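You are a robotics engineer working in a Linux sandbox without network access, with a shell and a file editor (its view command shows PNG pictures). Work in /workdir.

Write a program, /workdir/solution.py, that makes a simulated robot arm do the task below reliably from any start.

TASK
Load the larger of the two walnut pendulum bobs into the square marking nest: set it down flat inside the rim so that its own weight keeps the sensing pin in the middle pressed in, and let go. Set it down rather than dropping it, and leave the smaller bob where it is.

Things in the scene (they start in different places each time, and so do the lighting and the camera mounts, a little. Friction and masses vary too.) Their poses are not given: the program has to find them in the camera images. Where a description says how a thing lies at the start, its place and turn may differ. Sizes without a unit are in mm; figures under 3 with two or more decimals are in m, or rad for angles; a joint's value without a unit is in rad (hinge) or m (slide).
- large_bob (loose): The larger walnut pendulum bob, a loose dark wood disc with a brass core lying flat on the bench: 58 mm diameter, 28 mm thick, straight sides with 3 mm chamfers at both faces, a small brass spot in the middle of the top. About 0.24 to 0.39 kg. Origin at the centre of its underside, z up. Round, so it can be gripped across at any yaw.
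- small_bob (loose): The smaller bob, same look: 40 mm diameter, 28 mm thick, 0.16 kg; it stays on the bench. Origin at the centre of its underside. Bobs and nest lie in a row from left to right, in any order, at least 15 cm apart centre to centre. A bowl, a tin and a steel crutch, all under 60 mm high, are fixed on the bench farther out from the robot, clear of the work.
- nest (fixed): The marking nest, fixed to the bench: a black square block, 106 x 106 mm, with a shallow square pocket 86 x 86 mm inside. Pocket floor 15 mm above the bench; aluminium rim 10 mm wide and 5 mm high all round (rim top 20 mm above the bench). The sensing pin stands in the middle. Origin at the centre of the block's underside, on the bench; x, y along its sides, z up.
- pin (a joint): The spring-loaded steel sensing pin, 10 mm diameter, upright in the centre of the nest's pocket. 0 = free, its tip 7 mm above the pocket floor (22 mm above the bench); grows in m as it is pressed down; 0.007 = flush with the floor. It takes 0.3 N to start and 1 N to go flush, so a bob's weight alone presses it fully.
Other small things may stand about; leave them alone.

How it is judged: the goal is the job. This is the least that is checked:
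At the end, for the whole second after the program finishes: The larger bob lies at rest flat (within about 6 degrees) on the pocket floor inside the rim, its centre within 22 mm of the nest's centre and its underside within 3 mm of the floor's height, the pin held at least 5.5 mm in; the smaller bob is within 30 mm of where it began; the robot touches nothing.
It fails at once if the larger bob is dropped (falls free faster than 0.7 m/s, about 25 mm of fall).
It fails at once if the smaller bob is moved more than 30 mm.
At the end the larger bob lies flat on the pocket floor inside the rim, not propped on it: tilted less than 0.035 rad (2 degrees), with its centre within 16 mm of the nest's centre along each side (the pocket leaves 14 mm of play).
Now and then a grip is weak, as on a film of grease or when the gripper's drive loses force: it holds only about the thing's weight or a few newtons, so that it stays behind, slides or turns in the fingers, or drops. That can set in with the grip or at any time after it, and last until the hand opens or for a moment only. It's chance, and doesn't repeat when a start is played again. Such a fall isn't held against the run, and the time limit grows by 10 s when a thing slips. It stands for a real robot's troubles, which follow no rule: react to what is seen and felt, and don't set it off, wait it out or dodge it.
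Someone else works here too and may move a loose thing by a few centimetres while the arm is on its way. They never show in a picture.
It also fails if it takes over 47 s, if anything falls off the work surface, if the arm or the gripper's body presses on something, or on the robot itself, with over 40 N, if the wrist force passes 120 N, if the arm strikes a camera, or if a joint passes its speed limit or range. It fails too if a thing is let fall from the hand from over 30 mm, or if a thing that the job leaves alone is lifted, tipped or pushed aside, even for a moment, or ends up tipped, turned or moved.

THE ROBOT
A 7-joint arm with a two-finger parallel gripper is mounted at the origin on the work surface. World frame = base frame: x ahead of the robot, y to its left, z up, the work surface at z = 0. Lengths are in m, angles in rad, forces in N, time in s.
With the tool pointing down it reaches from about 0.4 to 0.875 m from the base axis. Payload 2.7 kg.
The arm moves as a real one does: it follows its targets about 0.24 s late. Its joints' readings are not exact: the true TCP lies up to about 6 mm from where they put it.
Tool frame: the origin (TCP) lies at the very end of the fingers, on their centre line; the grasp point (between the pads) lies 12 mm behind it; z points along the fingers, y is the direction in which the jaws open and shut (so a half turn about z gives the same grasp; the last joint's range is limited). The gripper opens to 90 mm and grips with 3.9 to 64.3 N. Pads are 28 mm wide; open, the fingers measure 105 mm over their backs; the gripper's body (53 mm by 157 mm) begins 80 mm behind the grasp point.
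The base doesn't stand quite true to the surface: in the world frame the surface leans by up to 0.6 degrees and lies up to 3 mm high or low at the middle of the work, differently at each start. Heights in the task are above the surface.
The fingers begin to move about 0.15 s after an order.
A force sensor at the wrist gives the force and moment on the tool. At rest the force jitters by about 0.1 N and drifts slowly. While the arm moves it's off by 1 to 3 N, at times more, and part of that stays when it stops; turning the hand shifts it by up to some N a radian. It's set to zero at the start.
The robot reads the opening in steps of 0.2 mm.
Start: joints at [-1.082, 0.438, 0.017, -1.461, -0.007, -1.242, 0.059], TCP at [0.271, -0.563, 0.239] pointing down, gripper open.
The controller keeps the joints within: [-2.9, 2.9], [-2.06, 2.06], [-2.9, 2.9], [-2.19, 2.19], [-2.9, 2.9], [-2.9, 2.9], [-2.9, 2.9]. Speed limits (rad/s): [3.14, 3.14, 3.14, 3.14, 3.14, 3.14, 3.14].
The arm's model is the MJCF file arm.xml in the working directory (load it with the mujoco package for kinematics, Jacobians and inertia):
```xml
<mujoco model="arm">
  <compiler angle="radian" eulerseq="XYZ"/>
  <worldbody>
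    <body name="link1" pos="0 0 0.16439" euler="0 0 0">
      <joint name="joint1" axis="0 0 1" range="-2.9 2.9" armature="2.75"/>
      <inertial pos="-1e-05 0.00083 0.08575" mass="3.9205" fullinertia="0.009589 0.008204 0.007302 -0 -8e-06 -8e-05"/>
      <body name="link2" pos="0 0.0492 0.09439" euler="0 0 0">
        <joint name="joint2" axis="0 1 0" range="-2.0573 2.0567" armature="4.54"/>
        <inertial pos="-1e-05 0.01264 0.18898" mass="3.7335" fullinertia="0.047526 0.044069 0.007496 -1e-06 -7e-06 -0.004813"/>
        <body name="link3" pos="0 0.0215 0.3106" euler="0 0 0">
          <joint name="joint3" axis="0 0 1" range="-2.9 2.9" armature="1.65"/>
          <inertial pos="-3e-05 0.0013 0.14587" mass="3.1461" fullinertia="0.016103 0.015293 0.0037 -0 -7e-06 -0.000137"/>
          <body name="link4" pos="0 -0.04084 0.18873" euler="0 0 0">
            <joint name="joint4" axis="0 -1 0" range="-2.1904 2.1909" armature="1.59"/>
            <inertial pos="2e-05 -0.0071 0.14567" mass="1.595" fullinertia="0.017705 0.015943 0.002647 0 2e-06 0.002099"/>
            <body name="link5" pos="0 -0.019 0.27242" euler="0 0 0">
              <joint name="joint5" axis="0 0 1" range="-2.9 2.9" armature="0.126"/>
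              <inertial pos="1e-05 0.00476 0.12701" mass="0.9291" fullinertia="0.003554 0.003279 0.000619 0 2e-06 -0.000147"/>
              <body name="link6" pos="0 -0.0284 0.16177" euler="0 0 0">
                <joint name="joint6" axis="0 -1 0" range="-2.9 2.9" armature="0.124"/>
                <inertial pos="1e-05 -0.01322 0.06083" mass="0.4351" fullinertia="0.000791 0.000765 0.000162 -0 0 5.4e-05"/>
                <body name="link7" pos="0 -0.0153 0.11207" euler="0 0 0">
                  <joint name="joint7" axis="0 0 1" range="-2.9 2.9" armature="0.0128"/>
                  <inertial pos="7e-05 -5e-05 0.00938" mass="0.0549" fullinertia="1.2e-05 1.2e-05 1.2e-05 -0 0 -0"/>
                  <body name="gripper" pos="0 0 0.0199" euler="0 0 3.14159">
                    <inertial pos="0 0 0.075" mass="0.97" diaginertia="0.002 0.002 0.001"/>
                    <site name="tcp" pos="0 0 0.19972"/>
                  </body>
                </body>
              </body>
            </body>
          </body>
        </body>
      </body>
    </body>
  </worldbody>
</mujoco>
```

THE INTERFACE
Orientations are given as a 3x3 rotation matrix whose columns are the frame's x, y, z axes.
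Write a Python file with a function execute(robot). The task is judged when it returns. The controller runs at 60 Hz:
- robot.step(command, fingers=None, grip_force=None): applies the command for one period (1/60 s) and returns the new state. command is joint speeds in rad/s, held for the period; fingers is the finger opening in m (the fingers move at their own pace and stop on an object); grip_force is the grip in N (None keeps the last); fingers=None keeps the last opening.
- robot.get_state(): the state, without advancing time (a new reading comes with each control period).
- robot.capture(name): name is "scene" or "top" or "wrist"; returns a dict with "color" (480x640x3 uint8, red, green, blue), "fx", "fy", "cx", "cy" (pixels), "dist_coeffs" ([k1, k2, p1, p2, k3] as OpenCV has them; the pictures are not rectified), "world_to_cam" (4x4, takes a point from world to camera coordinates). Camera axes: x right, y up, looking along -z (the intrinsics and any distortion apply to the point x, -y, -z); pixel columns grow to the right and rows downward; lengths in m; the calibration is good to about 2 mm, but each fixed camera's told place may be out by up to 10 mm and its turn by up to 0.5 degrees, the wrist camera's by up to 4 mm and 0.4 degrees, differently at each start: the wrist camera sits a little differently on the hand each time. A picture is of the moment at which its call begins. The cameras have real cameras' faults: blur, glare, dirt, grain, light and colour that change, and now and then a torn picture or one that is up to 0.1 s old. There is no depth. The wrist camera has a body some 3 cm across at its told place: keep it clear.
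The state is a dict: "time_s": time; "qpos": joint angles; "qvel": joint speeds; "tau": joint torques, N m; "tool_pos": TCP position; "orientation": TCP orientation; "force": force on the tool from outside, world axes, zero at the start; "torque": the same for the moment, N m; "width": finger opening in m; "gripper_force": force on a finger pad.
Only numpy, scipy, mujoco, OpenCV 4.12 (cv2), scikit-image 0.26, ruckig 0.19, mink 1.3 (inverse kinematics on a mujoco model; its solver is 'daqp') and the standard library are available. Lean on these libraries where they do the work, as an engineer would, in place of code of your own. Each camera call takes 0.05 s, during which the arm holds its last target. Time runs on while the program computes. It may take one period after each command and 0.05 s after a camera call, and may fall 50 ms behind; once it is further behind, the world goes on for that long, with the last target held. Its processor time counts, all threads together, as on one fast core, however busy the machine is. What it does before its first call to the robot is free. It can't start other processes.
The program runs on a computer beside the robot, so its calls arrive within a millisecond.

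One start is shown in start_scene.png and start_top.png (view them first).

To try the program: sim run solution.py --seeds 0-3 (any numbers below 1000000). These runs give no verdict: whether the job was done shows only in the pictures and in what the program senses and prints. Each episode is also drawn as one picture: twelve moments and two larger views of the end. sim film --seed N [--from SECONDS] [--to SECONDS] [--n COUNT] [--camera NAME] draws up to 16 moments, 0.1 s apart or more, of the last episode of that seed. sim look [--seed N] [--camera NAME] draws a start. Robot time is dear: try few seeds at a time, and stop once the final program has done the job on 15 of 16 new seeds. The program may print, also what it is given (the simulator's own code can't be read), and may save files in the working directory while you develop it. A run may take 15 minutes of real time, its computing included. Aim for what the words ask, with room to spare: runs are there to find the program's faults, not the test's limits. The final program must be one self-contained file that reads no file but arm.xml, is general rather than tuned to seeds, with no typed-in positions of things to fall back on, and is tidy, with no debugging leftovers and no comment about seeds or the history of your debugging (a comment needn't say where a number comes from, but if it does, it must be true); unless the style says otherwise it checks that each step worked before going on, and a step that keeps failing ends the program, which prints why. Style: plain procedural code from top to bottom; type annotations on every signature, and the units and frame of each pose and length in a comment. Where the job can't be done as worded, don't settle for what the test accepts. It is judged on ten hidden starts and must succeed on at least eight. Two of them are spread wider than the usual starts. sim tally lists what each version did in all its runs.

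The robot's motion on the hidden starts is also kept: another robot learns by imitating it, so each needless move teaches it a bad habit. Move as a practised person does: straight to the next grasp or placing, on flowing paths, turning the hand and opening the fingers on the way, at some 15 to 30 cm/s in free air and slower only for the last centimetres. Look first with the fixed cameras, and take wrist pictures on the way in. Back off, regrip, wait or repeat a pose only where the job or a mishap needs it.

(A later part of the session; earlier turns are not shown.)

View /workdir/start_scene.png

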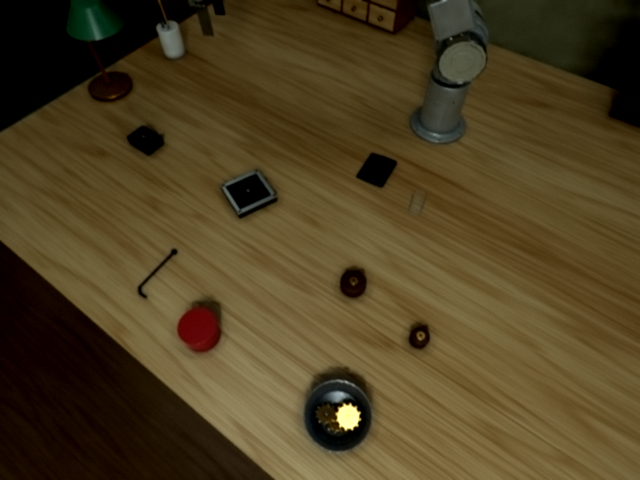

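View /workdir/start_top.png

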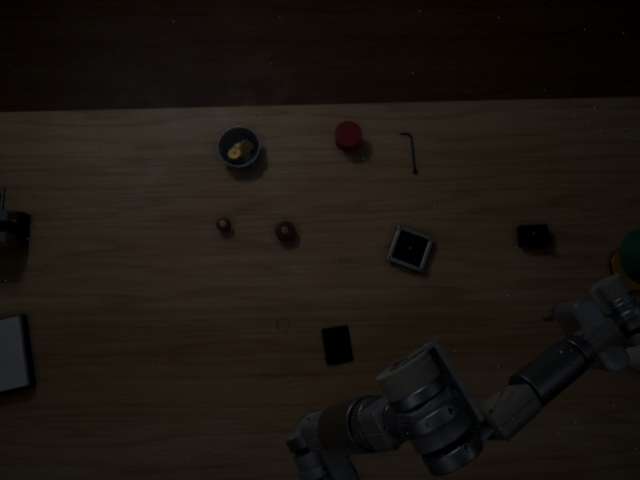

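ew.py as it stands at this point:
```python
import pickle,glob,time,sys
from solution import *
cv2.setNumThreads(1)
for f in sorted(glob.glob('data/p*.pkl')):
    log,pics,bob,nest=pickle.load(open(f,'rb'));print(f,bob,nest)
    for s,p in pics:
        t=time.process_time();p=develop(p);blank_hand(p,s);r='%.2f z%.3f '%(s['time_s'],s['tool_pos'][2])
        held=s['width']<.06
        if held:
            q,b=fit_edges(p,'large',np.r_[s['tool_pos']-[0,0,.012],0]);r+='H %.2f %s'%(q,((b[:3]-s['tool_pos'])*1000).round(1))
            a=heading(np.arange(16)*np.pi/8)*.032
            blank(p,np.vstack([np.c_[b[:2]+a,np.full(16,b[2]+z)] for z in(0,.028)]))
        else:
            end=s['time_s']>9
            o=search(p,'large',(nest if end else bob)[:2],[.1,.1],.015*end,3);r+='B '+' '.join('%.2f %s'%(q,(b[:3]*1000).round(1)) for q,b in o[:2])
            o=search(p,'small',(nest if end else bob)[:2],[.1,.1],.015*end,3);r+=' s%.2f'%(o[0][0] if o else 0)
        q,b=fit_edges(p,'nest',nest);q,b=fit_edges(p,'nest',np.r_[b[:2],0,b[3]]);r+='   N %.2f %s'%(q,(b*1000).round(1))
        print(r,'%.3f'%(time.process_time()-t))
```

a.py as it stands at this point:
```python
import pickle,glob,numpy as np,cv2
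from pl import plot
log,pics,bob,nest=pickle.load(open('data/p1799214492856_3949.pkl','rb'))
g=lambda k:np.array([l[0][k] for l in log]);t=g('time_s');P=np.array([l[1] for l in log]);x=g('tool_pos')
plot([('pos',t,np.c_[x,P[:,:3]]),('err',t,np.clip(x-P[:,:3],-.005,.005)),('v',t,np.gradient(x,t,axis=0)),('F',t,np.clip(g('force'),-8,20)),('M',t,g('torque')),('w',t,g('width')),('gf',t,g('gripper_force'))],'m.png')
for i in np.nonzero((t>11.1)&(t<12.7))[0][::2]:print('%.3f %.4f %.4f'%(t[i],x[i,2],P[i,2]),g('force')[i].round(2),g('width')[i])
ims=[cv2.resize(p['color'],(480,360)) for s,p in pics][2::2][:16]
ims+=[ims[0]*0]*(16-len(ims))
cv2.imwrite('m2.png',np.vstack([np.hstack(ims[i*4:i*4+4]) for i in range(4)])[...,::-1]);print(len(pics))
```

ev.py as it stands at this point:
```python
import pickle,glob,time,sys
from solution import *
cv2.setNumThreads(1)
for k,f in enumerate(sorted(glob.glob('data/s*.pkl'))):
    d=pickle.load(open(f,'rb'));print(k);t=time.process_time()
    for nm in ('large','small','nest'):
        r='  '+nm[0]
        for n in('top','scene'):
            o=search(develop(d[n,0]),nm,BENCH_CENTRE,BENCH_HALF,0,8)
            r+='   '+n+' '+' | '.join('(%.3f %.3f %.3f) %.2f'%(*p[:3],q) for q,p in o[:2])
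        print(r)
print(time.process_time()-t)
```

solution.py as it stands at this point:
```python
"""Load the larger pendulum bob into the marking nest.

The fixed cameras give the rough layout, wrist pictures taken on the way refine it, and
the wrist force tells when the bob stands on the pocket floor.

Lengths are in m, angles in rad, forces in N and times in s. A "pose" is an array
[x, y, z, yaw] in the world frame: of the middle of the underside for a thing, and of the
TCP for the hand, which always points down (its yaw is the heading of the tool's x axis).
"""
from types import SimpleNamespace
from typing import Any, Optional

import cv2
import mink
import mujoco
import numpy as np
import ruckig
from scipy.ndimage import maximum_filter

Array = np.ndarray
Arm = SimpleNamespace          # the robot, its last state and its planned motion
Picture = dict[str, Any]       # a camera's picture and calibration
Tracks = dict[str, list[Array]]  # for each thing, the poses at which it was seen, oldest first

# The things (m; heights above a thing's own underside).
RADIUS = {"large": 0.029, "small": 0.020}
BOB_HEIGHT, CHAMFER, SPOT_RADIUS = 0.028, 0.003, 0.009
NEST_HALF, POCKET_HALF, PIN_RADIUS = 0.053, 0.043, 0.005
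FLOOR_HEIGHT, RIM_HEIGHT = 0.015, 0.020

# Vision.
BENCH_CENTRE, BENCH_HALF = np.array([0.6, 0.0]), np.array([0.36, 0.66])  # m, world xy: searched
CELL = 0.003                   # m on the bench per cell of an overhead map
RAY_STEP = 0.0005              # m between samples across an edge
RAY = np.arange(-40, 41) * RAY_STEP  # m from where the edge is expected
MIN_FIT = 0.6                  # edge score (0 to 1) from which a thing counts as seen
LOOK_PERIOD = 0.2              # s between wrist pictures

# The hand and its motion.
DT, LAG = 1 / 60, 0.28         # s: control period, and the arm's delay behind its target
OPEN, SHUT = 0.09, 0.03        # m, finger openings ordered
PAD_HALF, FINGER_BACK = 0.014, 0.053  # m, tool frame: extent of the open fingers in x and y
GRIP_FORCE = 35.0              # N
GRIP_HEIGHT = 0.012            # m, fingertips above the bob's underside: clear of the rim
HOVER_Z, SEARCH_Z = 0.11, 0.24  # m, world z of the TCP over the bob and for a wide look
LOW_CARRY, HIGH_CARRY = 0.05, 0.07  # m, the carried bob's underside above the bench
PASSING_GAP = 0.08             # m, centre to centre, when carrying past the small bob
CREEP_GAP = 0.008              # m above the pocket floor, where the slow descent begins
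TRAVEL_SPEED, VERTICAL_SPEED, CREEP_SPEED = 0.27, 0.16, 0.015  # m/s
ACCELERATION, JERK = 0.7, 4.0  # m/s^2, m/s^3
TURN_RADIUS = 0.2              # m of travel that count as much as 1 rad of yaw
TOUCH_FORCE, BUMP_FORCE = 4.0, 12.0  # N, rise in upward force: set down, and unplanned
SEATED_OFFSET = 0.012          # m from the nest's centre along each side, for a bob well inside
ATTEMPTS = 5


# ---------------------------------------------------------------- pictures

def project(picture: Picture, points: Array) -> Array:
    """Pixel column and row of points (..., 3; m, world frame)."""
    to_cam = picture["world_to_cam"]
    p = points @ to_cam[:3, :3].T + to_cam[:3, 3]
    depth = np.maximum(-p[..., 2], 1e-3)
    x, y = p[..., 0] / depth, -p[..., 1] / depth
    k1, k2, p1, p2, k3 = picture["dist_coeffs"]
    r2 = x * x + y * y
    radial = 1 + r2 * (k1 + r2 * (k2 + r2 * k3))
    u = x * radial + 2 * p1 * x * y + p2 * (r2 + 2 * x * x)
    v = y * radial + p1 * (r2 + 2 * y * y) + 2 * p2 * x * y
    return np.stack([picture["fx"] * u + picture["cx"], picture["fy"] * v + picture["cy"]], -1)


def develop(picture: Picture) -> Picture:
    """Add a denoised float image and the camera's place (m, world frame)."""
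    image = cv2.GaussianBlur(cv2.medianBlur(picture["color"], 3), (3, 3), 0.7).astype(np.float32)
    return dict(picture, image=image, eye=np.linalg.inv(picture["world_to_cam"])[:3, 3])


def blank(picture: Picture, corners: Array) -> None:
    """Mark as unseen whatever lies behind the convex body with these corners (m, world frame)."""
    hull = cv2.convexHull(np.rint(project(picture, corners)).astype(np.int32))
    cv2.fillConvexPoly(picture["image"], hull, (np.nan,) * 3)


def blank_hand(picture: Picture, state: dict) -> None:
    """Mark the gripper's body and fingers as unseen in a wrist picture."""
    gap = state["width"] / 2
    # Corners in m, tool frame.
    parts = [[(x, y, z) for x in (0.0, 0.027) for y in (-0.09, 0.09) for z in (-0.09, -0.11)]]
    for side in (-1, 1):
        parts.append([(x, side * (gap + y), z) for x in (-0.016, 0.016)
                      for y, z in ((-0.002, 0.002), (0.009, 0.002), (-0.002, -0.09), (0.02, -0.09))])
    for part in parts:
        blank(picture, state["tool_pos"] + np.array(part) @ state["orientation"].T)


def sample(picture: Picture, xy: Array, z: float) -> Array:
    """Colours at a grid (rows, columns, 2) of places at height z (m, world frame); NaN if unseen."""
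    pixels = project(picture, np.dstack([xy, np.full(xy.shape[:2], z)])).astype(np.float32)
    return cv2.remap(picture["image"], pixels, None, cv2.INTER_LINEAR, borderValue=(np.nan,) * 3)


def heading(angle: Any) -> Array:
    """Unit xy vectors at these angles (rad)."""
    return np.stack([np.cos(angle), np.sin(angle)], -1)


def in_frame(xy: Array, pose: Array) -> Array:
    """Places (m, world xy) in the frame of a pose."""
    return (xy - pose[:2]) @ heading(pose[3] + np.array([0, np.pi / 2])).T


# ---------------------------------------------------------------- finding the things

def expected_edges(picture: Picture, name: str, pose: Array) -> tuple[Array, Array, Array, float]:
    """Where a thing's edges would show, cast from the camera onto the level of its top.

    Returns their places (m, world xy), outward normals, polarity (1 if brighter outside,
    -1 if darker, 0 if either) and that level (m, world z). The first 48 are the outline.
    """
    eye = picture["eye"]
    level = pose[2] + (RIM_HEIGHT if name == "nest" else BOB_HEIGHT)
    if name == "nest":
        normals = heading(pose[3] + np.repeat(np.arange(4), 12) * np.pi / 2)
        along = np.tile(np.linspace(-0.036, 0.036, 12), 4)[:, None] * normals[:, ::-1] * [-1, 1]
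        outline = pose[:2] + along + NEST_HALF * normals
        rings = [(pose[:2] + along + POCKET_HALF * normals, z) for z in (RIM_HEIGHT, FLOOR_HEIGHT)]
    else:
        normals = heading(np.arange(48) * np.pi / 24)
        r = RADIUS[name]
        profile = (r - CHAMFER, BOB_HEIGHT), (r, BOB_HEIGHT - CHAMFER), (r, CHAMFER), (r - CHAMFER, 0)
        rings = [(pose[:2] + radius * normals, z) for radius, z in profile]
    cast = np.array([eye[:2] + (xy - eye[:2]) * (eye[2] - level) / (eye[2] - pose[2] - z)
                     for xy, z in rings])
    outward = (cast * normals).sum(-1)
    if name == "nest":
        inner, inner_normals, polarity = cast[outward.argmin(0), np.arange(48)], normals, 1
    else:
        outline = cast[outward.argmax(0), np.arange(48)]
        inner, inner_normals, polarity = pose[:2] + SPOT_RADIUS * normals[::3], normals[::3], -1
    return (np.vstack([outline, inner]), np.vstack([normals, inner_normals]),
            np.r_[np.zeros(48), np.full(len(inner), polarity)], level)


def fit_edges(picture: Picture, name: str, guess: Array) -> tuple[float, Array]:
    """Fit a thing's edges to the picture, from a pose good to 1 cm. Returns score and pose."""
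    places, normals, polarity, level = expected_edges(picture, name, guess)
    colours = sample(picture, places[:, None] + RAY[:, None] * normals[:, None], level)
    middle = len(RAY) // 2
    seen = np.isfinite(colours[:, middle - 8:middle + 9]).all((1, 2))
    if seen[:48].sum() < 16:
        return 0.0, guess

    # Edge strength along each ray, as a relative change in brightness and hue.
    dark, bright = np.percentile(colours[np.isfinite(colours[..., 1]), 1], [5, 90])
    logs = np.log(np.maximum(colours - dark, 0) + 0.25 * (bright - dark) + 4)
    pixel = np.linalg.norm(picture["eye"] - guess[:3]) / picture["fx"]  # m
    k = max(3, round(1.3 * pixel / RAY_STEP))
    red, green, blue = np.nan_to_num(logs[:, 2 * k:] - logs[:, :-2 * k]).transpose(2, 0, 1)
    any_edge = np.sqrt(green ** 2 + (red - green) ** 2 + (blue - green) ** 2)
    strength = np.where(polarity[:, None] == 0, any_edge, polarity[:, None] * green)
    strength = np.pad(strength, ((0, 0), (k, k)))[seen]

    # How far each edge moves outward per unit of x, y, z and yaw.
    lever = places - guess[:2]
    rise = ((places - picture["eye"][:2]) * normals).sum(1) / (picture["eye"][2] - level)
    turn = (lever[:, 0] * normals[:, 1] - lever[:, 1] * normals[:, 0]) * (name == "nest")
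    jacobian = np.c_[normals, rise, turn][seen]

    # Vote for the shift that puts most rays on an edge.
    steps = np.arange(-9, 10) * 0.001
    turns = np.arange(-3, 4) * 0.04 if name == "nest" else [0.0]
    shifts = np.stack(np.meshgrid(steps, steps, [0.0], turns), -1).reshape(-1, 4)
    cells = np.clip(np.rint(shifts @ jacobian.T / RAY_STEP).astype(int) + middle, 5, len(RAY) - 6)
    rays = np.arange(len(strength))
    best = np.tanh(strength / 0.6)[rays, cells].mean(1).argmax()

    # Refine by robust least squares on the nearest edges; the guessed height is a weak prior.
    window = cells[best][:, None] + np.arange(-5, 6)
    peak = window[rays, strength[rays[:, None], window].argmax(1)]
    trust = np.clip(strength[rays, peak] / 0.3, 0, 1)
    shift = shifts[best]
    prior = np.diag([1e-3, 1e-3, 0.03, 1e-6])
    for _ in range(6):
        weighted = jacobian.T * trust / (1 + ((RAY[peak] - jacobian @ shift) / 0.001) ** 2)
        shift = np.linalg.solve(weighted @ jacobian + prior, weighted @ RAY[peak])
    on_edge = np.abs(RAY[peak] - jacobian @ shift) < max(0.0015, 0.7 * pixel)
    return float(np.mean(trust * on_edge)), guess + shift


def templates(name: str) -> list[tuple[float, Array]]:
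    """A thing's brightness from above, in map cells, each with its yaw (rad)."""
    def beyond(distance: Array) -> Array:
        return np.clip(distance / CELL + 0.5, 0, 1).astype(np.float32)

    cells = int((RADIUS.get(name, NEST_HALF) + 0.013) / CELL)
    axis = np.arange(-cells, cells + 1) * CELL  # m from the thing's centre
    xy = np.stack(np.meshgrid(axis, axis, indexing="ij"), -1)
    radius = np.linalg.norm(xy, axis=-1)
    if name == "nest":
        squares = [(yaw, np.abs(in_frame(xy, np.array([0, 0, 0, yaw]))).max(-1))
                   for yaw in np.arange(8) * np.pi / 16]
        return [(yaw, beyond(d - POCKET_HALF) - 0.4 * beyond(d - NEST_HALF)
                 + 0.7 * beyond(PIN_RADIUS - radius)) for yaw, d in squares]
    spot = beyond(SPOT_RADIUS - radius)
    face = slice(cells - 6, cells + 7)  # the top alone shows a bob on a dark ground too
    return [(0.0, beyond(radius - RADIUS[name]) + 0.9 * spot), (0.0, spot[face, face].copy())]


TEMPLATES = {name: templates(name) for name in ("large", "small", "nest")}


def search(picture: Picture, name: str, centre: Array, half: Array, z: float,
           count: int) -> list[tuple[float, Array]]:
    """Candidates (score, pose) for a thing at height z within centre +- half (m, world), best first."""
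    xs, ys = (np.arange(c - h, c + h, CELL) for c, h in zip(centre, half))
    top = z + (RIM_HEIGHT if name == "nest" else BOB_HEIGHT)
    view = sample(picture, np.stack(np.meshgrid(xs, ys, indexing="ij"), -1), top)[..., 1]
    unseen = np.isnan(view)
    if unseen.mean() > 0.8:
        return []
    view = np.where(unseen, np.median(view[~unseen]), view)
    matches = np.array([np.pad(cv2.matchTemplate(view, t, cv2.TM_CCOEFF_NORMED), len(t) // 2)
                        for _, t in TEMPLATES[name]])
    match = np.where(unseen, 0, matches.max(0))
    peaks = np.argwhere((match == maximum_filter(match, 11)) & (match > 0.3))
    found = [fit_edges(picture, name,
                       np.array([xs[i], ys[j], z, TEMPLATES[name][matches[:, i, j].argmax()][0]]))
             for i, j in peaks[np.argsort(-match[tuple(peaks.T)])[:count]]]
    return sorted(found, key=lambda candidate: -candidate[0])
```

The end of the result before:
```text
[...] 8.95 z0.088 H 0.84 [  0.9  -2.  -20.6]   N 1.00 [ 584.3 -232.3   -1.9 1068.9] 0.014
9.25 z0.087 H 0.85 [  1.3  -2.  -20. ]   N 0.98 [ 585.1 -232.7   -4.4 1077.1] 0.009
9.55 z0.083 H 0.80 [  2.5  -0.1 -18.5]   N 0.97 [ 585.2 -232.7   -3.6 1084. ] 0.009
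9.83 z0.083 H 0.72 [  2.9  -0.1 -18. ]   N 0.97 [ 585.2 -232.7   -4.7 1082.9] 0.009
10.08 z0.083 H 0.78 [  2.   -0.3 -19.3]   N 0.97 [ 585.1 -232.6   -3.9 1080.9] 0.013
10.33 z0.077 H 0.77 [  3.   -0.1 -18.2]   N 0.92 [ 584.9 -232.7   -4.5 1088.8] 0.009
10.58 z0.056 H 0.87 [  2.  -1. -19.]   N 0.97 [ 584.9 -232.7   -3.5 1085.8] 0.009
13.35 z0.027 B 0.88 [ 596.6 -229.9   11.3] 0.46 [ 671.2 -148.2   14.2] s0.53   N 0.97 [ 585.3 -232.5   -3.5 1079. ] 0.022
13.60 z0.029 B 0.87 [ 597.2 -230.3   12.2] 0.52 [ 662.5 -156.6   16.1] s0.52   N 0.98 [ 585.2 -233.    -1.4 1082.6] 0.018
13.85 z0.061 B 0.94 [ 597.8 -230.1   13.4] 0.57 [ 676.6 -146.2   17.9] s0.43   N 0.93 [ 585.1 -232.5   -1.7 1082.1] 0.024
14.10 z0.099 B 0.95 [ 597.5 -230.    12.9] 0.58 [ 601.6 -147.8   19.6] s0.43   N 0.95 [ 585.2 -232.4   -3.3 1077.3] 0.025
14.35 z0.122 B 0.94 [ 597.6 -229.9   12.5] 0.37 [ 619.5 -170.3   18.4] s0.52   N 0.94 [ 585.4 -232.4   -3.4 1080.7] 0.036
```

```bash
cd /workdir; python - <<'E'
s=open('solution.py').read()
s=s.replace('''    dark, bright = np.percentile(colours[np.isfinite(colours[..., 1]), 1], [5, 90])
    logs = np.log(np.maximum(colours - dark, 0) + 0.25 * (bright - dark) + 4)
''','''    dark, bright = np.percentile(colours[np.isfinite(colours[..., 1]), 1], [5, 90])
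    colours = colours / (0.5 * bright - 0.25 * dark + 4)
''').replace('logs[:, 2 * k:] - logs[:, :-2 * k]','colours[:, 2 * k:] - colours[:, :-2 * k]')
s=s.replace("prior = np.diag([1e-3, 1e-3, 0.03, 1e-6])","prior = np.diag([1e-3, 1e-3, 0.03 * (pixel / 0.0005) ** 2, 1e-6])")
s=s.replace("if seen[:48].sum() < 16:","if seen[:48].sum() < 16 or seen[48:].sum() < 12:")
s=s.replace('''    return float(np.mean(trust * on_edge)), guess + shift''','''    outline, inner = np.split(trust * on_edge, [seen[:48].sum()])
    return float(np.sqrt(outline.mean() * inner.mean())), guess + shift''')
open('solution.py','w').write(s)
E
python ev.py; python ew.py | awk 'NR%2'
```

```text
0
  l   top (0.569 -0.046 -0.000) 0.75 | (0.554 -0.621 0.000) 0.56   scene (0.552 -0.049 -0.000) 0.96 | (0.553 -0.284 -0.000) 0.46
  s   top (0.571 -0.287 -0.000) 0.86 | (0.323 0.104 -0.000) 0.54   scene (0.562 -0.049 -0.000) 0.59 | (0.556 -0.290 -0.001) 0.56
  n   top (0.563 0.249 0.000) 1.00 | (0.745 0.190 -0.000) 0.43   scene (0.543 0.248 0.003) 0.74 | (0.531 -0.605 -0.000) 0.51
1
  l   top (0.543 0.127 -0.000) 0.89 | (0.853 0.211 0.000) 0.59   scene (0.559 0.114 -0.001) 0.66 | (0.560 -0.623 0.000) 0.44
  s   top (0.556 -0.211 -0.000) 0.83 | (0.309 0.118 -0.000) 0.55   scene (0.837 0.192 -0.000) 0.44 | (0.884 0.128 -0.000) 0.39
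  n   top (0.525 -0.049 -0.000) 0.98 | (0.789 -0.106 -0.000) 0.37   scene (0.540 -0.063 -0.000) 0.62 | (0.336 -0.594 -0.000) 0.48
2
  l   top (0.546 0.105 -0.000) 0.78 | (0.552 -0.632 0.000) 0.58   scene (0.551 0.115 -0.001) 0.89 | (0.827 0.243 -0.000) 0.44
  s   top (0.450 -0.258 -0.000) 0.88 | (0.818 0.223 0.000) 0.64   scene (0.561 0.111 -0.000) 0.44 | (0.458 -0.245 -0.001) 0.41
  n   top (0.582 -0.085 0.000) 0.96 | (0.547 -0.087 0.000) 0.40   scene (0.585 -0.074 0.000) 0.85 | (0.550 -0.605 0.000) 0.46
3
  l   top (0.495 0.118 -0.000) 0.87 | (0.562 -0.611 0.000) 0.40   scene (0.484 0.124 -0.001) 0.92 | (0.833 0.187 -0.000) 0.47
  s   top (0.502 0.271 -0.000) 0.97 | (0.496 0.107 -0.000) 0.40   scene (0.490 0.276 -0.001) 0.86 | (0.494 0.122 -0.000) 0.45
  n   top (0.598 -0.234 0.000) 0.96 | (0.854 -0.074 -0.000) 0.37   scene (0.587 -0.221 -0.001) 0.86 | (0.551 -0.587 -0.001) 0.46
4
  l   top (0.568 -0.289 0.000) 0.60 | (0.545 -0.621 0.000) 0.51   scene (0.577 -0.292 -0.000) 0.54 | (0.854 0.251 -0.000) 0.40
  s   top (0.445 -0.025 -0.000) 0.88 | (0.870 0.257 -0.000) 0.42   scene (0.590 -0.291 -0.000) 0.41 | (0.565 -0.637 0.000) 0.29
  n   top (0.542 0.255 -0.000) 1.00 | (0.535 -0.604 -0.000) 0.52   scene (0.542 0.252 0.001) 0.86 | (0.549 -0.605 -0.000) 0.36
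5
  l   top (0.582 0.093 -0.000) 0.61 | (0.538 -0.621 0.000) 0.57   scene (0.583 0.092 0.000) 0.93 | (0.544 -0.643 0.000) 0.39
  s   top (0.569 0.291 -0.000) 0.73 | (0.309 0.104 -0.000) 0.42   scene (0.568 0.292 -0.000) 0.94 | (0.593 0.092 0.000) 0.48
  n   top (0.547 -0.145 -0.000) 0.99 | (0.531 -0.606 -0.000) 0.44   scene (0.547 -0.149 0.001) 0.73 | (0.535 -0.606 -0.000) 0.48
6
  l   top (0.501 -0.292 -0.000) 0.83 | (0.553 -0.618 0.000) 0.40   scene (0.510 -0.287 -0.001) 0.74 | (0.599 0.044 -0.001) 0.38
  s   top (0.597 0.040 -0.000) 0.96 | (0.503 -0.280 -0.000) 0.42   scene (0.605 0.045 -0.001) 0.77 | (0.519 -0.286 0.000) 0.50
  n   top (0.556 0.218 0.000) 0.99 | (0.879 -0.058 -0.000) 0.40   scene (0.562 0.223 0.001) 0.88 | (0.568 -0.606 -0.000) 0.46
7
  l   top (0.507 -0.025 -0.000) 0.85 | (0.554 -0.622 0.000) 0.53   scene (0.792 0.215 -0.000) 0.36 | (0.542 -0.623 0.000) 0.35
  s   top (0.533 -0.231 -0.000) 0.97 | (0.512 -0.015 -0.000) 0.45   scene (0.524 -0.223 -0.000) 0.50 | (0.790 0.216 0.000) 0.41
  n   top (0.515 0.291 0.000) 1.00 | (0.839 -0.101 -0.000) 0.37   scene (0.506 0.298 0.001) 0.78 | (0.541 -0.603 0.000) 0.48
8
  l   top (0.579 0.116 -0.000) 0.65 | (0.561 -0.619 0.000) 0.47   scene (0.566 0.118 -0.001) 0.89 | (0.853 0.250 0.000) 0.42
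  s   top (0.583 -0.260 -0.000) 0.81 | (0.571 -0.608 -0.000) 0.35   scene (0.573 -0.255 -0.001) 0.44 | (0.293 0.100 -0.000) 0.41
  n   top (0.506 0.314 -0.000) 1.00 | (0.544 -0.606 -0.000) 0.43   scene (0.491 0.317 -0.000) 0.87 | (0.541 -0.601 0.000) 0.49
9
  l   top (0.411 0.155 -0.000) 0.87 | (0.850 0.226 0.000) 0.52   scene (0.423 0.158 -0.001) 1.00 | (0.423 -0.227 0.000) 0.35
  s   top (0.619 -0.032 -0.000) 0.97 | (0.846 0.240 0.000) 0.59   scene (0.629 -0.028 -0.001) 0.78 | (0.552 -0.620 -0.000) 0.38
  n   top (0.418 -0.239 -0.000) 0.98 | (0.799 0.216 0.000) 0.42   scene (0.426 -0.235 -0.000) 0.84 | (0.549 -0.606 -0.000) 0.40
10
  l   top (0.588 0.208 -0.000) 0.82 | (0.542 -0.623 0.000) 0.57   scene (0.600 0.204 -0.000) 0.85 | (0.778 0.136 0.000) 0.47
  s   top (0.483 0.019 -0.000) 0.75 | (0.304 0.100 -0.000) 0.44   scene (0.494 0.016 -0.001) 0.58 | (0.559 -0.624 -0.000) 0.25
  n   top (0.564 -0.267 -0.000) 0.91 | (0.831 0.140 -0.000) 0.38   scene (0.574 -0.271 0.000) 0.80 | (0.541 -0.606 -0.000) 0.50
11
  l   top (0.482 -0.118 -0.000) 0.84 | (0.546 -0.617 0.000) 0.53   scene (0.487 -0.112 -0.000) 0.90 | (0.821 0.218 0.000) 0.49
  s   top (0.579 -0.298 -0.000) 0.96 | (0.457 0.259 -0.000) 0.26   scene (0.584 -0.292 -0.001) 0.63 | (0.497 -0.112 -0.000) 0.59
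  n   top (0.470 0.269 0.000) 0.99 | (0.532 -0.605 -0.000) 0.49   scene (0.470 0.275 0.001) 0.85 | (0.552 -0.601 0.000) 0.48
12
  l   top (0.555 0.049 -0.000) 0.80 | (0.551 -0.615 -0.000) 0.46   scene (0.560 0.042 -0.001) 0.78 | (0.552 -0.633 0.000) 0.44
  s   top (0.549 0.040 -0.000) 0.37 | (0.556 -0.604 -0.000) 0.36   scene (0.852 0.176 0.000) 0.43 | (0.563 -0.626 -0.000) 0.35
  n   top (0.519 0.356 -0.000) 1.00 | (0.538 -0.600 -0.000) 0.48   scene (0.523 0.348 -0.001) 0.99 | (0.549 -0.595 -0.000) 0.42
13
  l   top (0.494 0.105 0.000) 0.94 | (0.563 -0.615 0.000) 0.43   scene (0.482 0.100 -0.001) 0.97 | (0.582 -0.238 -0.001) 0.36
  s   top (0.487 0.097 -0.000) 0.47 | (0.570 -0.606 -0.000) 0.29   scene (0.580 -0.245 -0.001) 0.51 | (0.491 0.097 -0.000) 0.46
  n   top (0.629 0.198 0.001) 1.00 | (0.549 -0.605 -0.000) 0.58   scene (0.615 0.192 0.000) 0.93 | (0.543 -0.606 -0.000) 0.53
14
  l   top (0.631 0.328 -0.000) 0.95 | (0.553 -0.615 0.000) 0.46   scene (0.636 0.326 -0.000) 0.89 | (0.622 -0.277 -0.000) 0.36
  s   top (0.613 -0.282 0.000) 0.95 | (0.629 0.317 -0.000) 0.49   scene (0.614 -0.276 -0.000) 0.59 | (0.269 -0.016 0.000) 0.41
  n   top (0.622 0.115 0.000) 1.00 | (0.542 -0.605 -0.000) 0.53   scene (0.624 0.114 -0.001) 0.86 | (0.547 -0.597 0.000) 0.48
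15
  l   top (0.473 0.345 0.000) 0.97 | (0.829 0.139 0.000) 0.50   scene (0.477 0.341 0.000) 0.89 | (0.553 -0.612 0.000) 0.43
  s   top (0.581 -0.062 0.000) 0.81 | (0.825 0.145 -0.000) 0.34   scene (0.584 -0.061 -0.000) 0.71 | (0.484 0.332 -0.000) 0.39
  n   top (0.509 -0.247 -0.000) 1.00 | (0.796 -0.057 -0.000) 0.41   scene (0.513 -0.244 0.000) 0.66 | (0.551 -0.590 -0.000) 0.37
16
  l   top (0.528 0.329 0.000) 0.67 | (0.539 -0.597 0.000) 0.43   scene (0.546 0.321 0.000) 0.92 | (0.549 -0.241 0.000) 0.40
  s   top (0.452 0.031 -0.000) 0.92 | (0.545 -0.595 -0.000) 0.37   scene (0.470 0.022 -0.000) 0.86 | (0.301 0.097 -0.000) 0.39
  n   top (0.520 -0.235 -0.001) 1.00 | (0.523 -0.605 -0.000) 0.58   scene (0.541 -0.244 0.000) 0.85 | (0.556 -0.605 -0.000) 0.48
17
  l   top (0.608 -0.015 0.000) 0.59 | (0.836 0.229 -0.000) 0.53   scene (0.620 0.005 -0.001) 0.83 | (0.557 -0.614 0.000) 0.30
  s   top (0.602 -0.024 -0.000) 0.31 | (0.556 -0.625 -0.000) 0.29   scene (0.565 -0.227 -0.000) 0.48 | (0.631 0.003 -0.000) 0.37
  n   top (0.378 0.385 -0.000) 1.00 | (0.836 -0.051 -0.000) 0.43   scene (0.392 0.401 0.000) 0.66 | (0.553 -0.587 -0.000) 0.48
18
  l   top (0.511 0.309 -0.000) 0.87 | (0.553 -0.615 0.000) 0.54   scene (0.515 0.309 -0.000) 0.89 | (0.844 0.223 -0.000) 0.41
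  s   top (0.561 -0.600 -0.000) 0.34 | (0.604 -0.250 -0.000) 0.29   scene (0.565 -0.606 -0.000) 0.32 | (0.524 0.302 -0.000) 0.32
  n   top (0.616 -0.263 -0.000) 0.96 | (0.534 -0.604 -0.000) 0.48   scene (0.617 -0.260 -0.000) 0.72 | (0.544 -0.594 0.000) 0.41
19
  l   top (0.421 0.222 0.000) 0.89 | (0.563 -0.601 0.000) 0.50   scene (0.408 0.215 -0.001) 0.93 | (0.549 -0.626 0.000) 0.31
  s   top (0.505 -0.169 0.000) 0.92 | (0.567 -0.591 0.000) 0.30   scene (0.493 -0.176 -0.000) 0.52 | (0.417 0.210 -0.000) 0.46
  n   top (0.523 0.075 0.000) 1.00 | (0.547 -0.604 -0.000) 0.46   scene (0.509 0.068 0.001) 0.93 | (0.551 -0.606 -0.000) 0.55
0.4099594369999995
data/p1799214492856_3949.pkl [0.55   0.1195 0.     0.    ] [ 0.5325     -0.056       0.          0.55904862]
2.78 z0.158 B 1.00 [551.5 120.2  -4. ] 0.27 [ 4.969e+02  9.880e+01 -3.000e-01] s0.34   N 1.00 [ 5.324e+02 -5.750e+01  1.000e-01  5.474e+02] 0.066
3.28 z0.140 B 0.96 [549.4 118.5  -5.6] 0.24 [488.1 124.7  -0.7] s0.34   N 0.85 [531.9 -57.4   0.8 549.8] 0.036
3.78 z0.131 B 0.94 [548.2 117.8  -6.5] 0.22 [525.4  63.7  -2. ] s0.39   N 0.83 [532.3 -56.    2.8 541. ] 0.037
4.13 z0.131 B 0.96 [548.3 117.7  -6.3] 0.25 [ 5.255e+02  6.390e+01 -2.000e-01] s0.38   N 0.84 [532.3 -56.    2.7 543.7] 0.045
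4.63 z0.125 B 0.95 [548.4 117.7  -5.6] 0.20 [ 5.26e+02  6.29e+01 -4.00e-01] s0.38   N 0.86 [532.5 -55.8   3.2 543.2] 0.035
5.13 z0.069 B 0.92 [548.6 117.   -4.6] 0.00 [504.   79.5   0. ] s0.42   N 0.00 [532.5 -56.    0.  559. ] 0.014
5.63 z0.018 B 0.62 [549.2 116.8  -4.7] 0.28 [ 6.02e+02  8.42e+01 -1.00e-01] s0.38   N 0.00 [532.5 -56.    0.  559. ] 0.024
7.23 z0.013 H 0.83 [ -0.9   2.4 -13.2]   N 0.00 [532.5 -56.    0.  559. ] 0.010
7.83 z0.067 H 1.00 [ -2.7   2.2 -16.3]   N 1.00 [532.5 -56.1   2.5 535. ] 0.013
8.43 z0.085 H 0.77 [ -1.5   1.6 -14.2]   N 0.90 [ 5.315e+02 -5.870e+01 -5.000e-01  5.319e+02] 0.009
9.03 z0.083 H 0.94 [ -0.9   2.3 -13.9]   N 1.00 [531.8 -58.9   1.1 539.2] 0.008
9.47 z0.083 H 0.97 [ -0.8   2.1 -13.6]   N 0.96 [531.8 -58.9   0.  539.3] 0.008
9.97 z0.057 H 1.00 [ -1.7   2.3 -15.8]   N 0.98 [ 5.318e+02 -5.910e+01  5.000e-01  5.430e+02] 0.008
13.10 z0.028 B 0.83 [530.8 -53.7  12.1] 0.37 [607.2 -23.1  19.2] s0.52   N 0.98 [532.1 -59.3   2.6 538.3] 0.018
13.60 z0.097 B 0.91 [532.  -53.2  14.5] 0.24 [ 609.6 -137.    19.9] s0.60   N 0.96 [531.7 -58.9   0.7 539.9] 0.020
data/p1799214493096_3948.pkl [ 0.561  -0.0425  0.      0.    ] [0.552     0.248     0.        0.9817477]
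2.23 z0.168 B 0.96 [ 5.631e+02 -3.960e+01 -5.000e-01] 0.30 [ 5.294e+02 -1.143e+02  1.000e-01] s0.42   N 0.00 [552.  248.    0.  981.7] 0.016
2.73 z0.142 B 0.98 [561.2 -41.9  -2.3] 0.40 [620.1  11.2  -3.4] s0.41   N 0.00 [552.  248.    0.  981.7] 0.024
3.23 z0.131 B 1.00 [560.1 -43.   -3.5] 0.41 [636.2  -0.    0. ] s0.46   N 0.00 [552.  248.    0.  981.7] 0.024
3.60 z0.131 B 0.99 [560.1 -42.9  -3.4] 0.44 [636.3   3.3  -2.1] s0.39   N 0.00 [552.  248.    0.  981.7] 0.024
4.10 z0.125 B 1.00 [560.3 -42.9  -3.1] 0.42 [637.5  -7.   -1.7] s0.49   N 0.00 [552.  248.    0.  981.7] 0.022
4.60 z0.069 B 0.98 [560.7 -43.4  -5. ] 0.39 [591.5 -79.1   0.9] s0.41   N 0.00 [552.  248.    0.  981.7] 0.007
5.10 z0.018 B 0.81 [ 5.609e+02 -4.430e+01 -5.000e-01] 0.48 [622.1   9.3  -1.5] s0.56   N 0.00 [552.  248.    0.  981.7] 0.008
6.70 z0.013 H 0.87 [ -2.5  -1.5 -15.4]   N 0.00 [552.  248.    0.  981.7] 0.003
7.30 z0.067 H 0.90 [ -2.5  -1.5 -15.4]   N 0.00 [552.  248.    0.  981.7] 0.002
7.90 z0.086 H 1.00 [ -2.8  -1.5 -15.7]   N 0.95 [551.8 248.9   6.9 995.9] 0.005
8.50 z0.088 H 0.74 [ 1.  -1.8 -9.2]   N 1.00 [550.  250.6   5.3 998.3] 0.008
9.10 z0.083 H 0.94 [ -0.1  -1.8 -11.2]   N 1.00 [549.4 250.5   3.8 998.7] 0.009
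9.40 z0.083 H 0.90 [  0.2  -1.7 -10.7]   N 1.00 [549.4 250.5   4.  996.8] 0.009
9.90 z0.056 H 0.94 [  0.4  -1.6 -10.3]   N 0.98 [549.6 250.1   2.3 995.2] 0.008
12.95 z0.029 B 0.97 [551.9 246.9  15.7] 0.39 [548.5 323.3  13.1] s0.46   N 0.97 [549.8 249.6   5.1 995.3] 0.018
13.45 z0.099 B 0.99 [552.1 247.7  15.5] 0.43 [606.1 169.2  18.6] s0.43   N 0.87 [549.5 250.7   4.3 991.8] 0.026
data/p1799214494415_3951.pkl [0.494  0.1095 0.     0.    ] [ 0.5925     -0.228       0.          1.07992247]
2.70 z0.159 B 0.94 [482.5 120.4  -5.5] 0.38 [539.3 111.5  -1.7] s0.37   N 0.00 [ 592.5 -228.     0.  1079.9] 0.024
3.20 z0.140 B 0.93 [497.3 110.2  -7. ] 0.40 [502.7 180.7  -1. ] s0.37   N 0.00 [ 592.5 -228.     0.  1079.9] 0.024
3.70 z0.131 B 0.97 [496.8 109.2  -6.2] 0.41 [505.7 168.8   4.2] s0.39   N 0.00 [ 592.5 -228.     0.  1079.9] 0.024
4.05 z0.131 B 0.95 [496.8 109.2  -6.1] 0.35 [505.  182.4   1.2] s0.41   N 0.00 [ 592.5 -228.     0.  1079.9] 0.024
4.55 z0.125 B 0.95 [497.8 109.6  -7.8] 0.33 [4.407e+02 1.853e+02 1.000e-01] s0.36   N 0.00 [ 592.5 -228.     0.  1079.9] 0.018
5.05 z0.069 B 0.96 [497.1 109.   -4.5] 0.45 [505.1 166.9  -3.2] s0.42   N 0.00 [ 592.5 -228.     0.  1079.9] 0.008
5.55 z0.018 B 0.93 [496.9 109.   -3.8] 0.38 [509.8  39.    3.4] s0.45   N 0.00 [ 592.5 -228.     0.  1079.9] 0.007
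7.15 z0.013 H 0.91 [ -0.1  -0.1 -21.3]   N 0.00 [ 592.5 -228.     0.  1079.9] 0.002
7.75 z0.067 H 1.00 [ -0.6  -0.2 -21.5]   N 0.00 [ 592.5 -228.     0.  1079.9] 0.002
8.35 z0.088 H 0.90 [  0.4  -1.6 -22.2]   N 0.00 [ 592.5 -228.     0.  1079.9] 0.002
8.95 z0.088 H 0.84 [  0.8  -1.7 -21.8]   N 1.00 [ 584.2 -232.1   -1.8 1070. ] 0.009
9.55 z0.083 H 0.85 [  2.4   0.2 -19.2]   N 0.98 [ 585.1 -232.8   -3.6 1084.3] 0.009
10.08 z0.083 H 0.75 [  2.1  -0.9 -18.6]   N 0.98 [ 585.1 -232.7   -3.8 1082.3] 0.008
10.58 z0.056 H 0.81 [  1.9  -1.1 -19.5]   N 0.98 [ 585.  -232.7   -3.6 1079.5] 0.008
13.60 z0.029 B 0.93 [ 596.3 -229.9   10.8] 0.37 [ 603.1 -303.1   16.6] s0.47   N 0.98 [ 585.2 -232.8   -2.1 1074.8] 0.018
14.10 z0.099 B 0.97 [ 597.2 -229.9   12. ] 0.40 [ 602.1 -150.1   20.6] s0.38   N 0.92 [ 585.3 -232.6   -3.1 1076.3] 0.026
```

```bash
cd /workdir; python - <<'E'
s=open('solution.py').read()
a=s.index('def fit_edges');b=s.index('def templates');c=s.index('def search')
s=s[:a]+'''def edge_rays(picture: Picture, name: str, pose: Array) -> Optional[SimpleNamespace]:
    """Colours along short rays across a thing's expected edges; None if too few are in view."""
    places, normals, polarity, level = expected_edges(picture, name, pose)
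    colours = sample(picture, places[:, None] + RAY[:, None] * normals[:, None], level)
    seen = np.isfinite(colours[:, np.abs(RAY) <= 0.004]).all((1, 2))
    if seen[polarity == 0].sum() < 16 or seen[polarity != 0].sum() < 12:
        return None
    dark, bright = np.percentile(colours[np.isfinite(colours[..., 1]), 1], [5, 90])
    # How far each edge moves outward per unit of x, y, z and yaw.
    lever = places - pose[:2]
    rise = ((places - picture["eye"][:2]) * normals).sum(1) / (picture["eye"][2] - level)
    turn = (lever[:, 0] * normals[:, 1] - lever[:, 1] * normals[:, 0]) * (name == "nest")
    return SimpleNamespace(colours=colours[seen], polarity=polarity[seen, None], dark=dark,
                           bright=bright, jacobian=np.c_[normals, rise, turn][seen],
                           pixel=np.linalg.norm(picture["eye"] - pose[:3]) / picture["fx"])


def change_along(values: Array, pixel: float) -> Array:
    """The outward change in values along each ray, over a few pixels (of that size, m)."""
    k = max(3, round(1.3 * pixel / RAY_STEP))
    change = np.zeros_like(values)
    change[:, k:-k] = values[:, 2 * k:] - values[:, :-2 * k]
    return np.nan_to_num(change)


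def vote(votes: Array, jacobian: Array) -> tuple[Array, Array]:
    """The shift of a pose (world frame) that gathers most votes, and each ray's sample there."""
    steps = np.arange(-9, 10) * 0.001  # m
    turns = np.arange(-3, 4) * 0.04 if jacobian[:, 3].any() else [0.0]  # rad
    shifts = np.stack(np.meshgrid(steps, steps, [0.0], turns), -1).reshape(-1, 4)
    cells = np.clip(np.rint((shifts @ jacobian.T - RAY[0]) / RAY_STEP).astype(int), 5, len(RAY) - 6)
    best = votes[np.arange(len(votes)), cells].sum(1).argmax()
    return shifts[best], cells[best]


def edge_score(per_ray: Array, polarity: Array) -> float:
    """A score from 0 to 1 that is high only if both the outline and the inner edge are there."""
    outline = polarity[:, 0] == 0
    return float(np.sqrt(max(per_ray[outline].mean(), 0) * max(per_ray[~outline].mean(), 0)))


def rough_fit(picture: Picture, name: str, guess: Array) -> tuple[float, Array]:
    """Score and pose of a thing on the open bench in a distant picture, from a guess good to 1 cm."""
    rays = edge_rays(picture, name, guess)
    if rays is None:
        return 0.0, guess
    green = np.maximum(rays.colours[..., 1] - rays.dark, 0) + 0.25 * (rays.bright - rays.dark) + 1
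    change = change_along(np.log(green), rays.pixel)
    outline = np.abs(change) if name == "nest" else change  # a bob is darker than the bench
    votes = np.tanh(np.where(rays.polarity == 0, outline, rays.polarity * change) / 0.3)
    shift, cells = vote(votes, rays.jacobian)
    return edge_score(votes[np.arange(len(votes)), cells], rays.polarity), guess + shift


def fine_fit(picture: Picture, name: str, guess: Array) -> tuple[float, Array]:
    """Score and pose of a thing on any ground in a close picture, from a guess good to 1 cm."""
    rays = edge_rays(picture, name, guess)
    if rays is None:
        return 0.0, guess
    colours = rays.colours / (0.5 * rays.bright - 0.25 * rays.dark + 4)
    red, green, blue = change_along(colours, rays.pixel).transpose(2, 0, 1)
    any_edge = np.sqrt(green ** 2 + (red - green) ** 2 + (blue - green) ** 2)
    strength = np.where(rays.polarity == 0, any_edge, rays.polarity * green)
    shift, cells = vote(np.tanh(strength / 0.6), rays.jacobian)

    # Robust least squares on the nearest edges, with the guessed height as a weak prior.
    rows = np.arange(len(strength))
    window = cells[:, None] + np.arange(-5, 6)
    peak = window[rows, strength[rows[:, None], window].argmax(1)]
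    trust = np.clip(strength[rows, peak] / 0.3, 0, 1)
    for _ in range(6):
        weighted = rays.jacobian.T * trust / (1 + ((RAY[peak] - rays.jacobian @ shift) / 0.001) ** 2)
        shift = np.linalg.solve(weighted @ rays.jacobian + np.diag([1e-3, 1e-3, 0.03, 1e-6]),
                                weighted @ RAY[peak])
    on_edge = np.abs(RAY[peak] - rays.jacobian @ shift) < 0.0015
    return edge_score(trust * on_edge, rays.polarity), guess + shift


'''+s[b:c]+'''def candidates(picture: Picture, name: str, centre: Array, half: Array, z: float,
               shapes: list[tuple[float, Array]], count: int) -> list[tuple[float, Array]]:
    """The best template matches (score, pose) at height z within centre +- half (m, world frame)."""
    xs, ys = (np.arange(c - h, c + h, CELL) for c, h in zip(centre, half))
    top = z + (RIM_HEIGHT if name == "nest" else BOB_HEIGHT)
    view = sample(picture, np.stack(np.meshgrid(xs, ys, indexing="ij"), -1), top)[..., 1]
    unseen = np.isnan(view)
    if unseen.all():
        return []
    view = np.where(unseen, np.median(view[~unseen]), view)
    matches = np.array([np.pad(cv2.matchTemplate(view, t, cv2.TM_CCOEFF_NORMED), len(t) // 2)
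                        for _, t in shapes])
    match = matches.max(0)
    peaks = np.argwhere((match == maximum_filter(match, 15)) & (match > 0.3))
    return [(match[i, j], np.array([xs[i], ys[j], z, shapes[matches[:, i, j].argmax()][0]]))
            for i, j in peaks[np.argsort(-match[tuple(peaks.T)])[:count]]]


def survey(pictures: list[Picture], name: str) -> tuple[float, Array]:
    """Score and rough pose of a thing anywhere on the bench, from the fixed cameras' pictures."""
    found = []
    for picture in pictures:
        for match, guess in candidates(picture, name, BENCH_CENTRE, BENCH_HALF, 0.0, TEMPLATES[name], 6):
            score, pose = rough_fit(picture, name, guess)
            found.append((match * score ** 4, pose))
    best = 0.0, np.zeros(4)
    for _, pose in sorted(found, key=lambda candidate: -candidate[0]):
        weights = [score * (np.linalg.norm(other[:2] - pose[:2]) < 0.04) for score, other in found]
        if sum(weights) > best[0]:
            best = sum(weights), np.r_[np.average([p[:3] for _, p in found], 0, weights), pose[3]]
    return best
'''
s=s.replace('''    spot = beyond(SPOT_RADIUS - radius)
    face = slice(cells - 6, cells + 7)  # the top alone shows a bob on a dark ground too
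    return [(0.0, beyond(radius - RADIUS[name]) + 0.9 * spot), (0.0, spot[face, face].copy())]
''','''    return [(0.0, beyond(radius - RADIUS[name]) + 0.9 * beyond(SPOT_RADIUS - radius))]
''').replace('''for name in ("large", "small", "nest")}
''','''for name in ("large", "small", "nest")}
FACE = [(0.0, TEMPLATES["large"][0][1][8:-8, 8:-8].copy())]  # a bob's top alone, for any ground
''').replace(" The first 48 are the outline."," Only the outline has polarity 0.")
open('solution.py','w').write(s)
E
cat > ev.py <<'E'
import pickle,glob,time,sys
from solution import *
cv2.setNumThreads(1);print(FACE[0][1].shape)
for k,f in enumerate(sorted(glob.glob('data/s*.pkl'))):
    d=pickle.load(open(f,'rb'));t=time.process_time();P=[develop(d[n,0]) for n in('top','scene')];r='%2d'%k
    for nm in ('large','small','nest'):
        q,p=survey(P,nm);r+=' | %s (%.3f %.3f) %.2f'%(nm[0],p[0],p[1],q)
        for pic in P:
            c=[(m*rough_fit(pic,nm,g)[0]**4,np.linalg.norm(g[:2]-p[:2])<.04) for m,g in candidates(pic,nm,BENCH_CENTRE,BENCH_HALF,0,TEMPLATES[nm],6)]
            r+=' %.2f/%.2f'%(max([a for a,b in c if b]+[0]),max([a for a,b in c if not b]+[0]))
    print(r,'%.2f'%(time.process_time()-t))
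E
python ev.py
```

```text
(13, 13)
 0 | l (0.561 -0.047) 1.47 0.75/0.12 0.72/0.11 | s (0.565 -0.288) 1.11 0.61/0.41 0.49/0.04 | n (0.552 0.248) 1.55 0.70/0.05 0.85/0.06 0.54
 1 | l (0.550 0.122) 1.33 0.78/0.05 0.55/0.18 | s (0.555 -0.211) 0.51 0.51/0.10 0.00/0.03 | n (0.534 -0.056) 0.54 0.21/0.07 0.33/0.12 0.58
 2 | l (0.549 0.110) 1.32 0.67/0.01 0.64/0.04 | s (0.454 -0.253) 0.82 0.54/0.29 0.29/0.06 | n (0.583 -0.078) 0.81 0.36/0.08 0.45/0.12 0.58
 3 | l (0.491 0.121) 1.47 0.74/0.14 0.72/0.11 | s (0.496 0.274) 1.37 0.67/0.28 0.69/0.02 | n (0.591 -0.226) 0.69 0.27/0.06 0.42/0.16 0.53
 4 | l (0.572 -0.290) 0.69 0.41/0.01 0.28/0.04 | s (0.447 -0.028) 1.12 0.57/0.29 0.55/0.11 | n (0.541 0.254) 1.07 0.55/0.06 0.52/0.04 0.57
 5 | l (0.582 0.092) 1.17 0.51/0.08 0.66/0.15 | s (0.568 0.292) 1.02 0.43/0.36 0.59/0.05 | n (0.547 -0.147) 0.99 0.58/0.05 0.40/0.05 0.51
 6 | l (0.506 -0.289) 1.21 0.71/0.01 0.50/0.08 | s (0.602 0.043) 1.12 0.49/0.09 0.63/0.01 | n (0.559 0.220) 1.29 0.65/0.04 0.64/0.02 0.56
 7 | l (0.505 -0.023) 1.00 0.66/0.10 0.34/0.05 | s (0.529 -0.226) 1.06 0.51/0.29 0.55/0.03 | n (0.511 0.295) 1.45 0.66/0.04 0.79/0.19 0.53
 8 | l (0.572 0.117) 1.18 0.48/0.05 0.70/0.14 | s (0.581 -0.258) 0.68 0.54/0.05 0.14/0.00 | n (0.497 0.316) 0.96 0.42/0.04 0.54/0.13 0.57
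 9 | l (0.418 0.156) 1.43 0.74/0.07 0.69/0.09 | s (0.625 -0.030) 1.24 0.59/0.00 0.65/0.02 | n (0.422 -0.236) 1.05 0.53/0.07 0.52/0.04 0.52
10 | l (0.595 0.206) 1.45 0.72/0.04 0.73/0.05 | s (0.487 0.018) 0.96 0.64/0.19 0.32/0.04 | n (0.569 -0.269) 0.72 0.34/0.06 0.38/0.04 0.57
11 | l (0.484 -0.115) 1.30 0.62/0.12 0.68/0.09 | s (0.581 -0.295) 1.22 0.65/0.10 0.57/0.04 | n (0.470 0.272) 1.21 0.62/0.07 0.59/0.15 0.54
12 | l (0.557 0.046) 0.95 0.58/0.06 0.37/0.01 | s (0.321 0.075) 0.02 0.02/0.01 0.00/0.01 | n (0.521 0.353) 1.60 0.84/0.15 0.76/0.05 0.57
13 | l (0.489 0.103) 1.33 0.75/0.17 0.58/0.06 | s (0.583 -0.243) 0.16 0.00/0.03 0.16/0.02 | n (0.622 0.194) 1.22 0.56/0.06 0.67/0.07 0.53
14 | l (0.634 0.327) 1.43 0.71/0.07 0.72/0.11 | s (0.417 -0.519) 0.05 0.00/0.04 0.05/0.01 | n (0.623 0.114) 0.87 0.54/0.08 0.34/0.12 0.57
15 | l (0.475 0.344) 1.52 0.80/0.17 0.72/0.19 | s (0.582 -0.062) 1.12 0.57/0.06 0.55/0.01 | n (0.512 -0.246) 1.14 0.76/0.08 0.38/0.06 0.51
16 | l (0.537 0.325) 1.36 0.65/0.06 0.72/0.13 | s (0.462 0.026) 1.13 0.53/0.15 0.61/0.02 | n (0.530 -0.239) 1.01 0.51/0.06 0.50/0.08 0.57
17 | l (0.613 -0.007) 1.08 0.65/0.14 0.42/0.13 | s (0.366 0.127) 0.05 0.05/0.05 0.00/0.02 | n (0.382 0.389) 1.11 0.83/0.04 0.28/0.05 0.51
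18 | l (0.513 0.310) 1.33 0.67/0.05 0.66/0.06 | s (0.635 -0.008) 0.46 0.00/0.04 0.46/0.01 | n (0.617 -0.261) 0.73 0.38/0.10 0.35/0.12 0.57
19 | l (0.415 0.219) 1.37 0.73/0.17 0.64/0.16 | s (0.503 -0.170) 0.71 0.58/0.03 0.13/0.02 | n (0.517 0.072) 1.42 0.78/0.09 0.64/0.11 0.52
```

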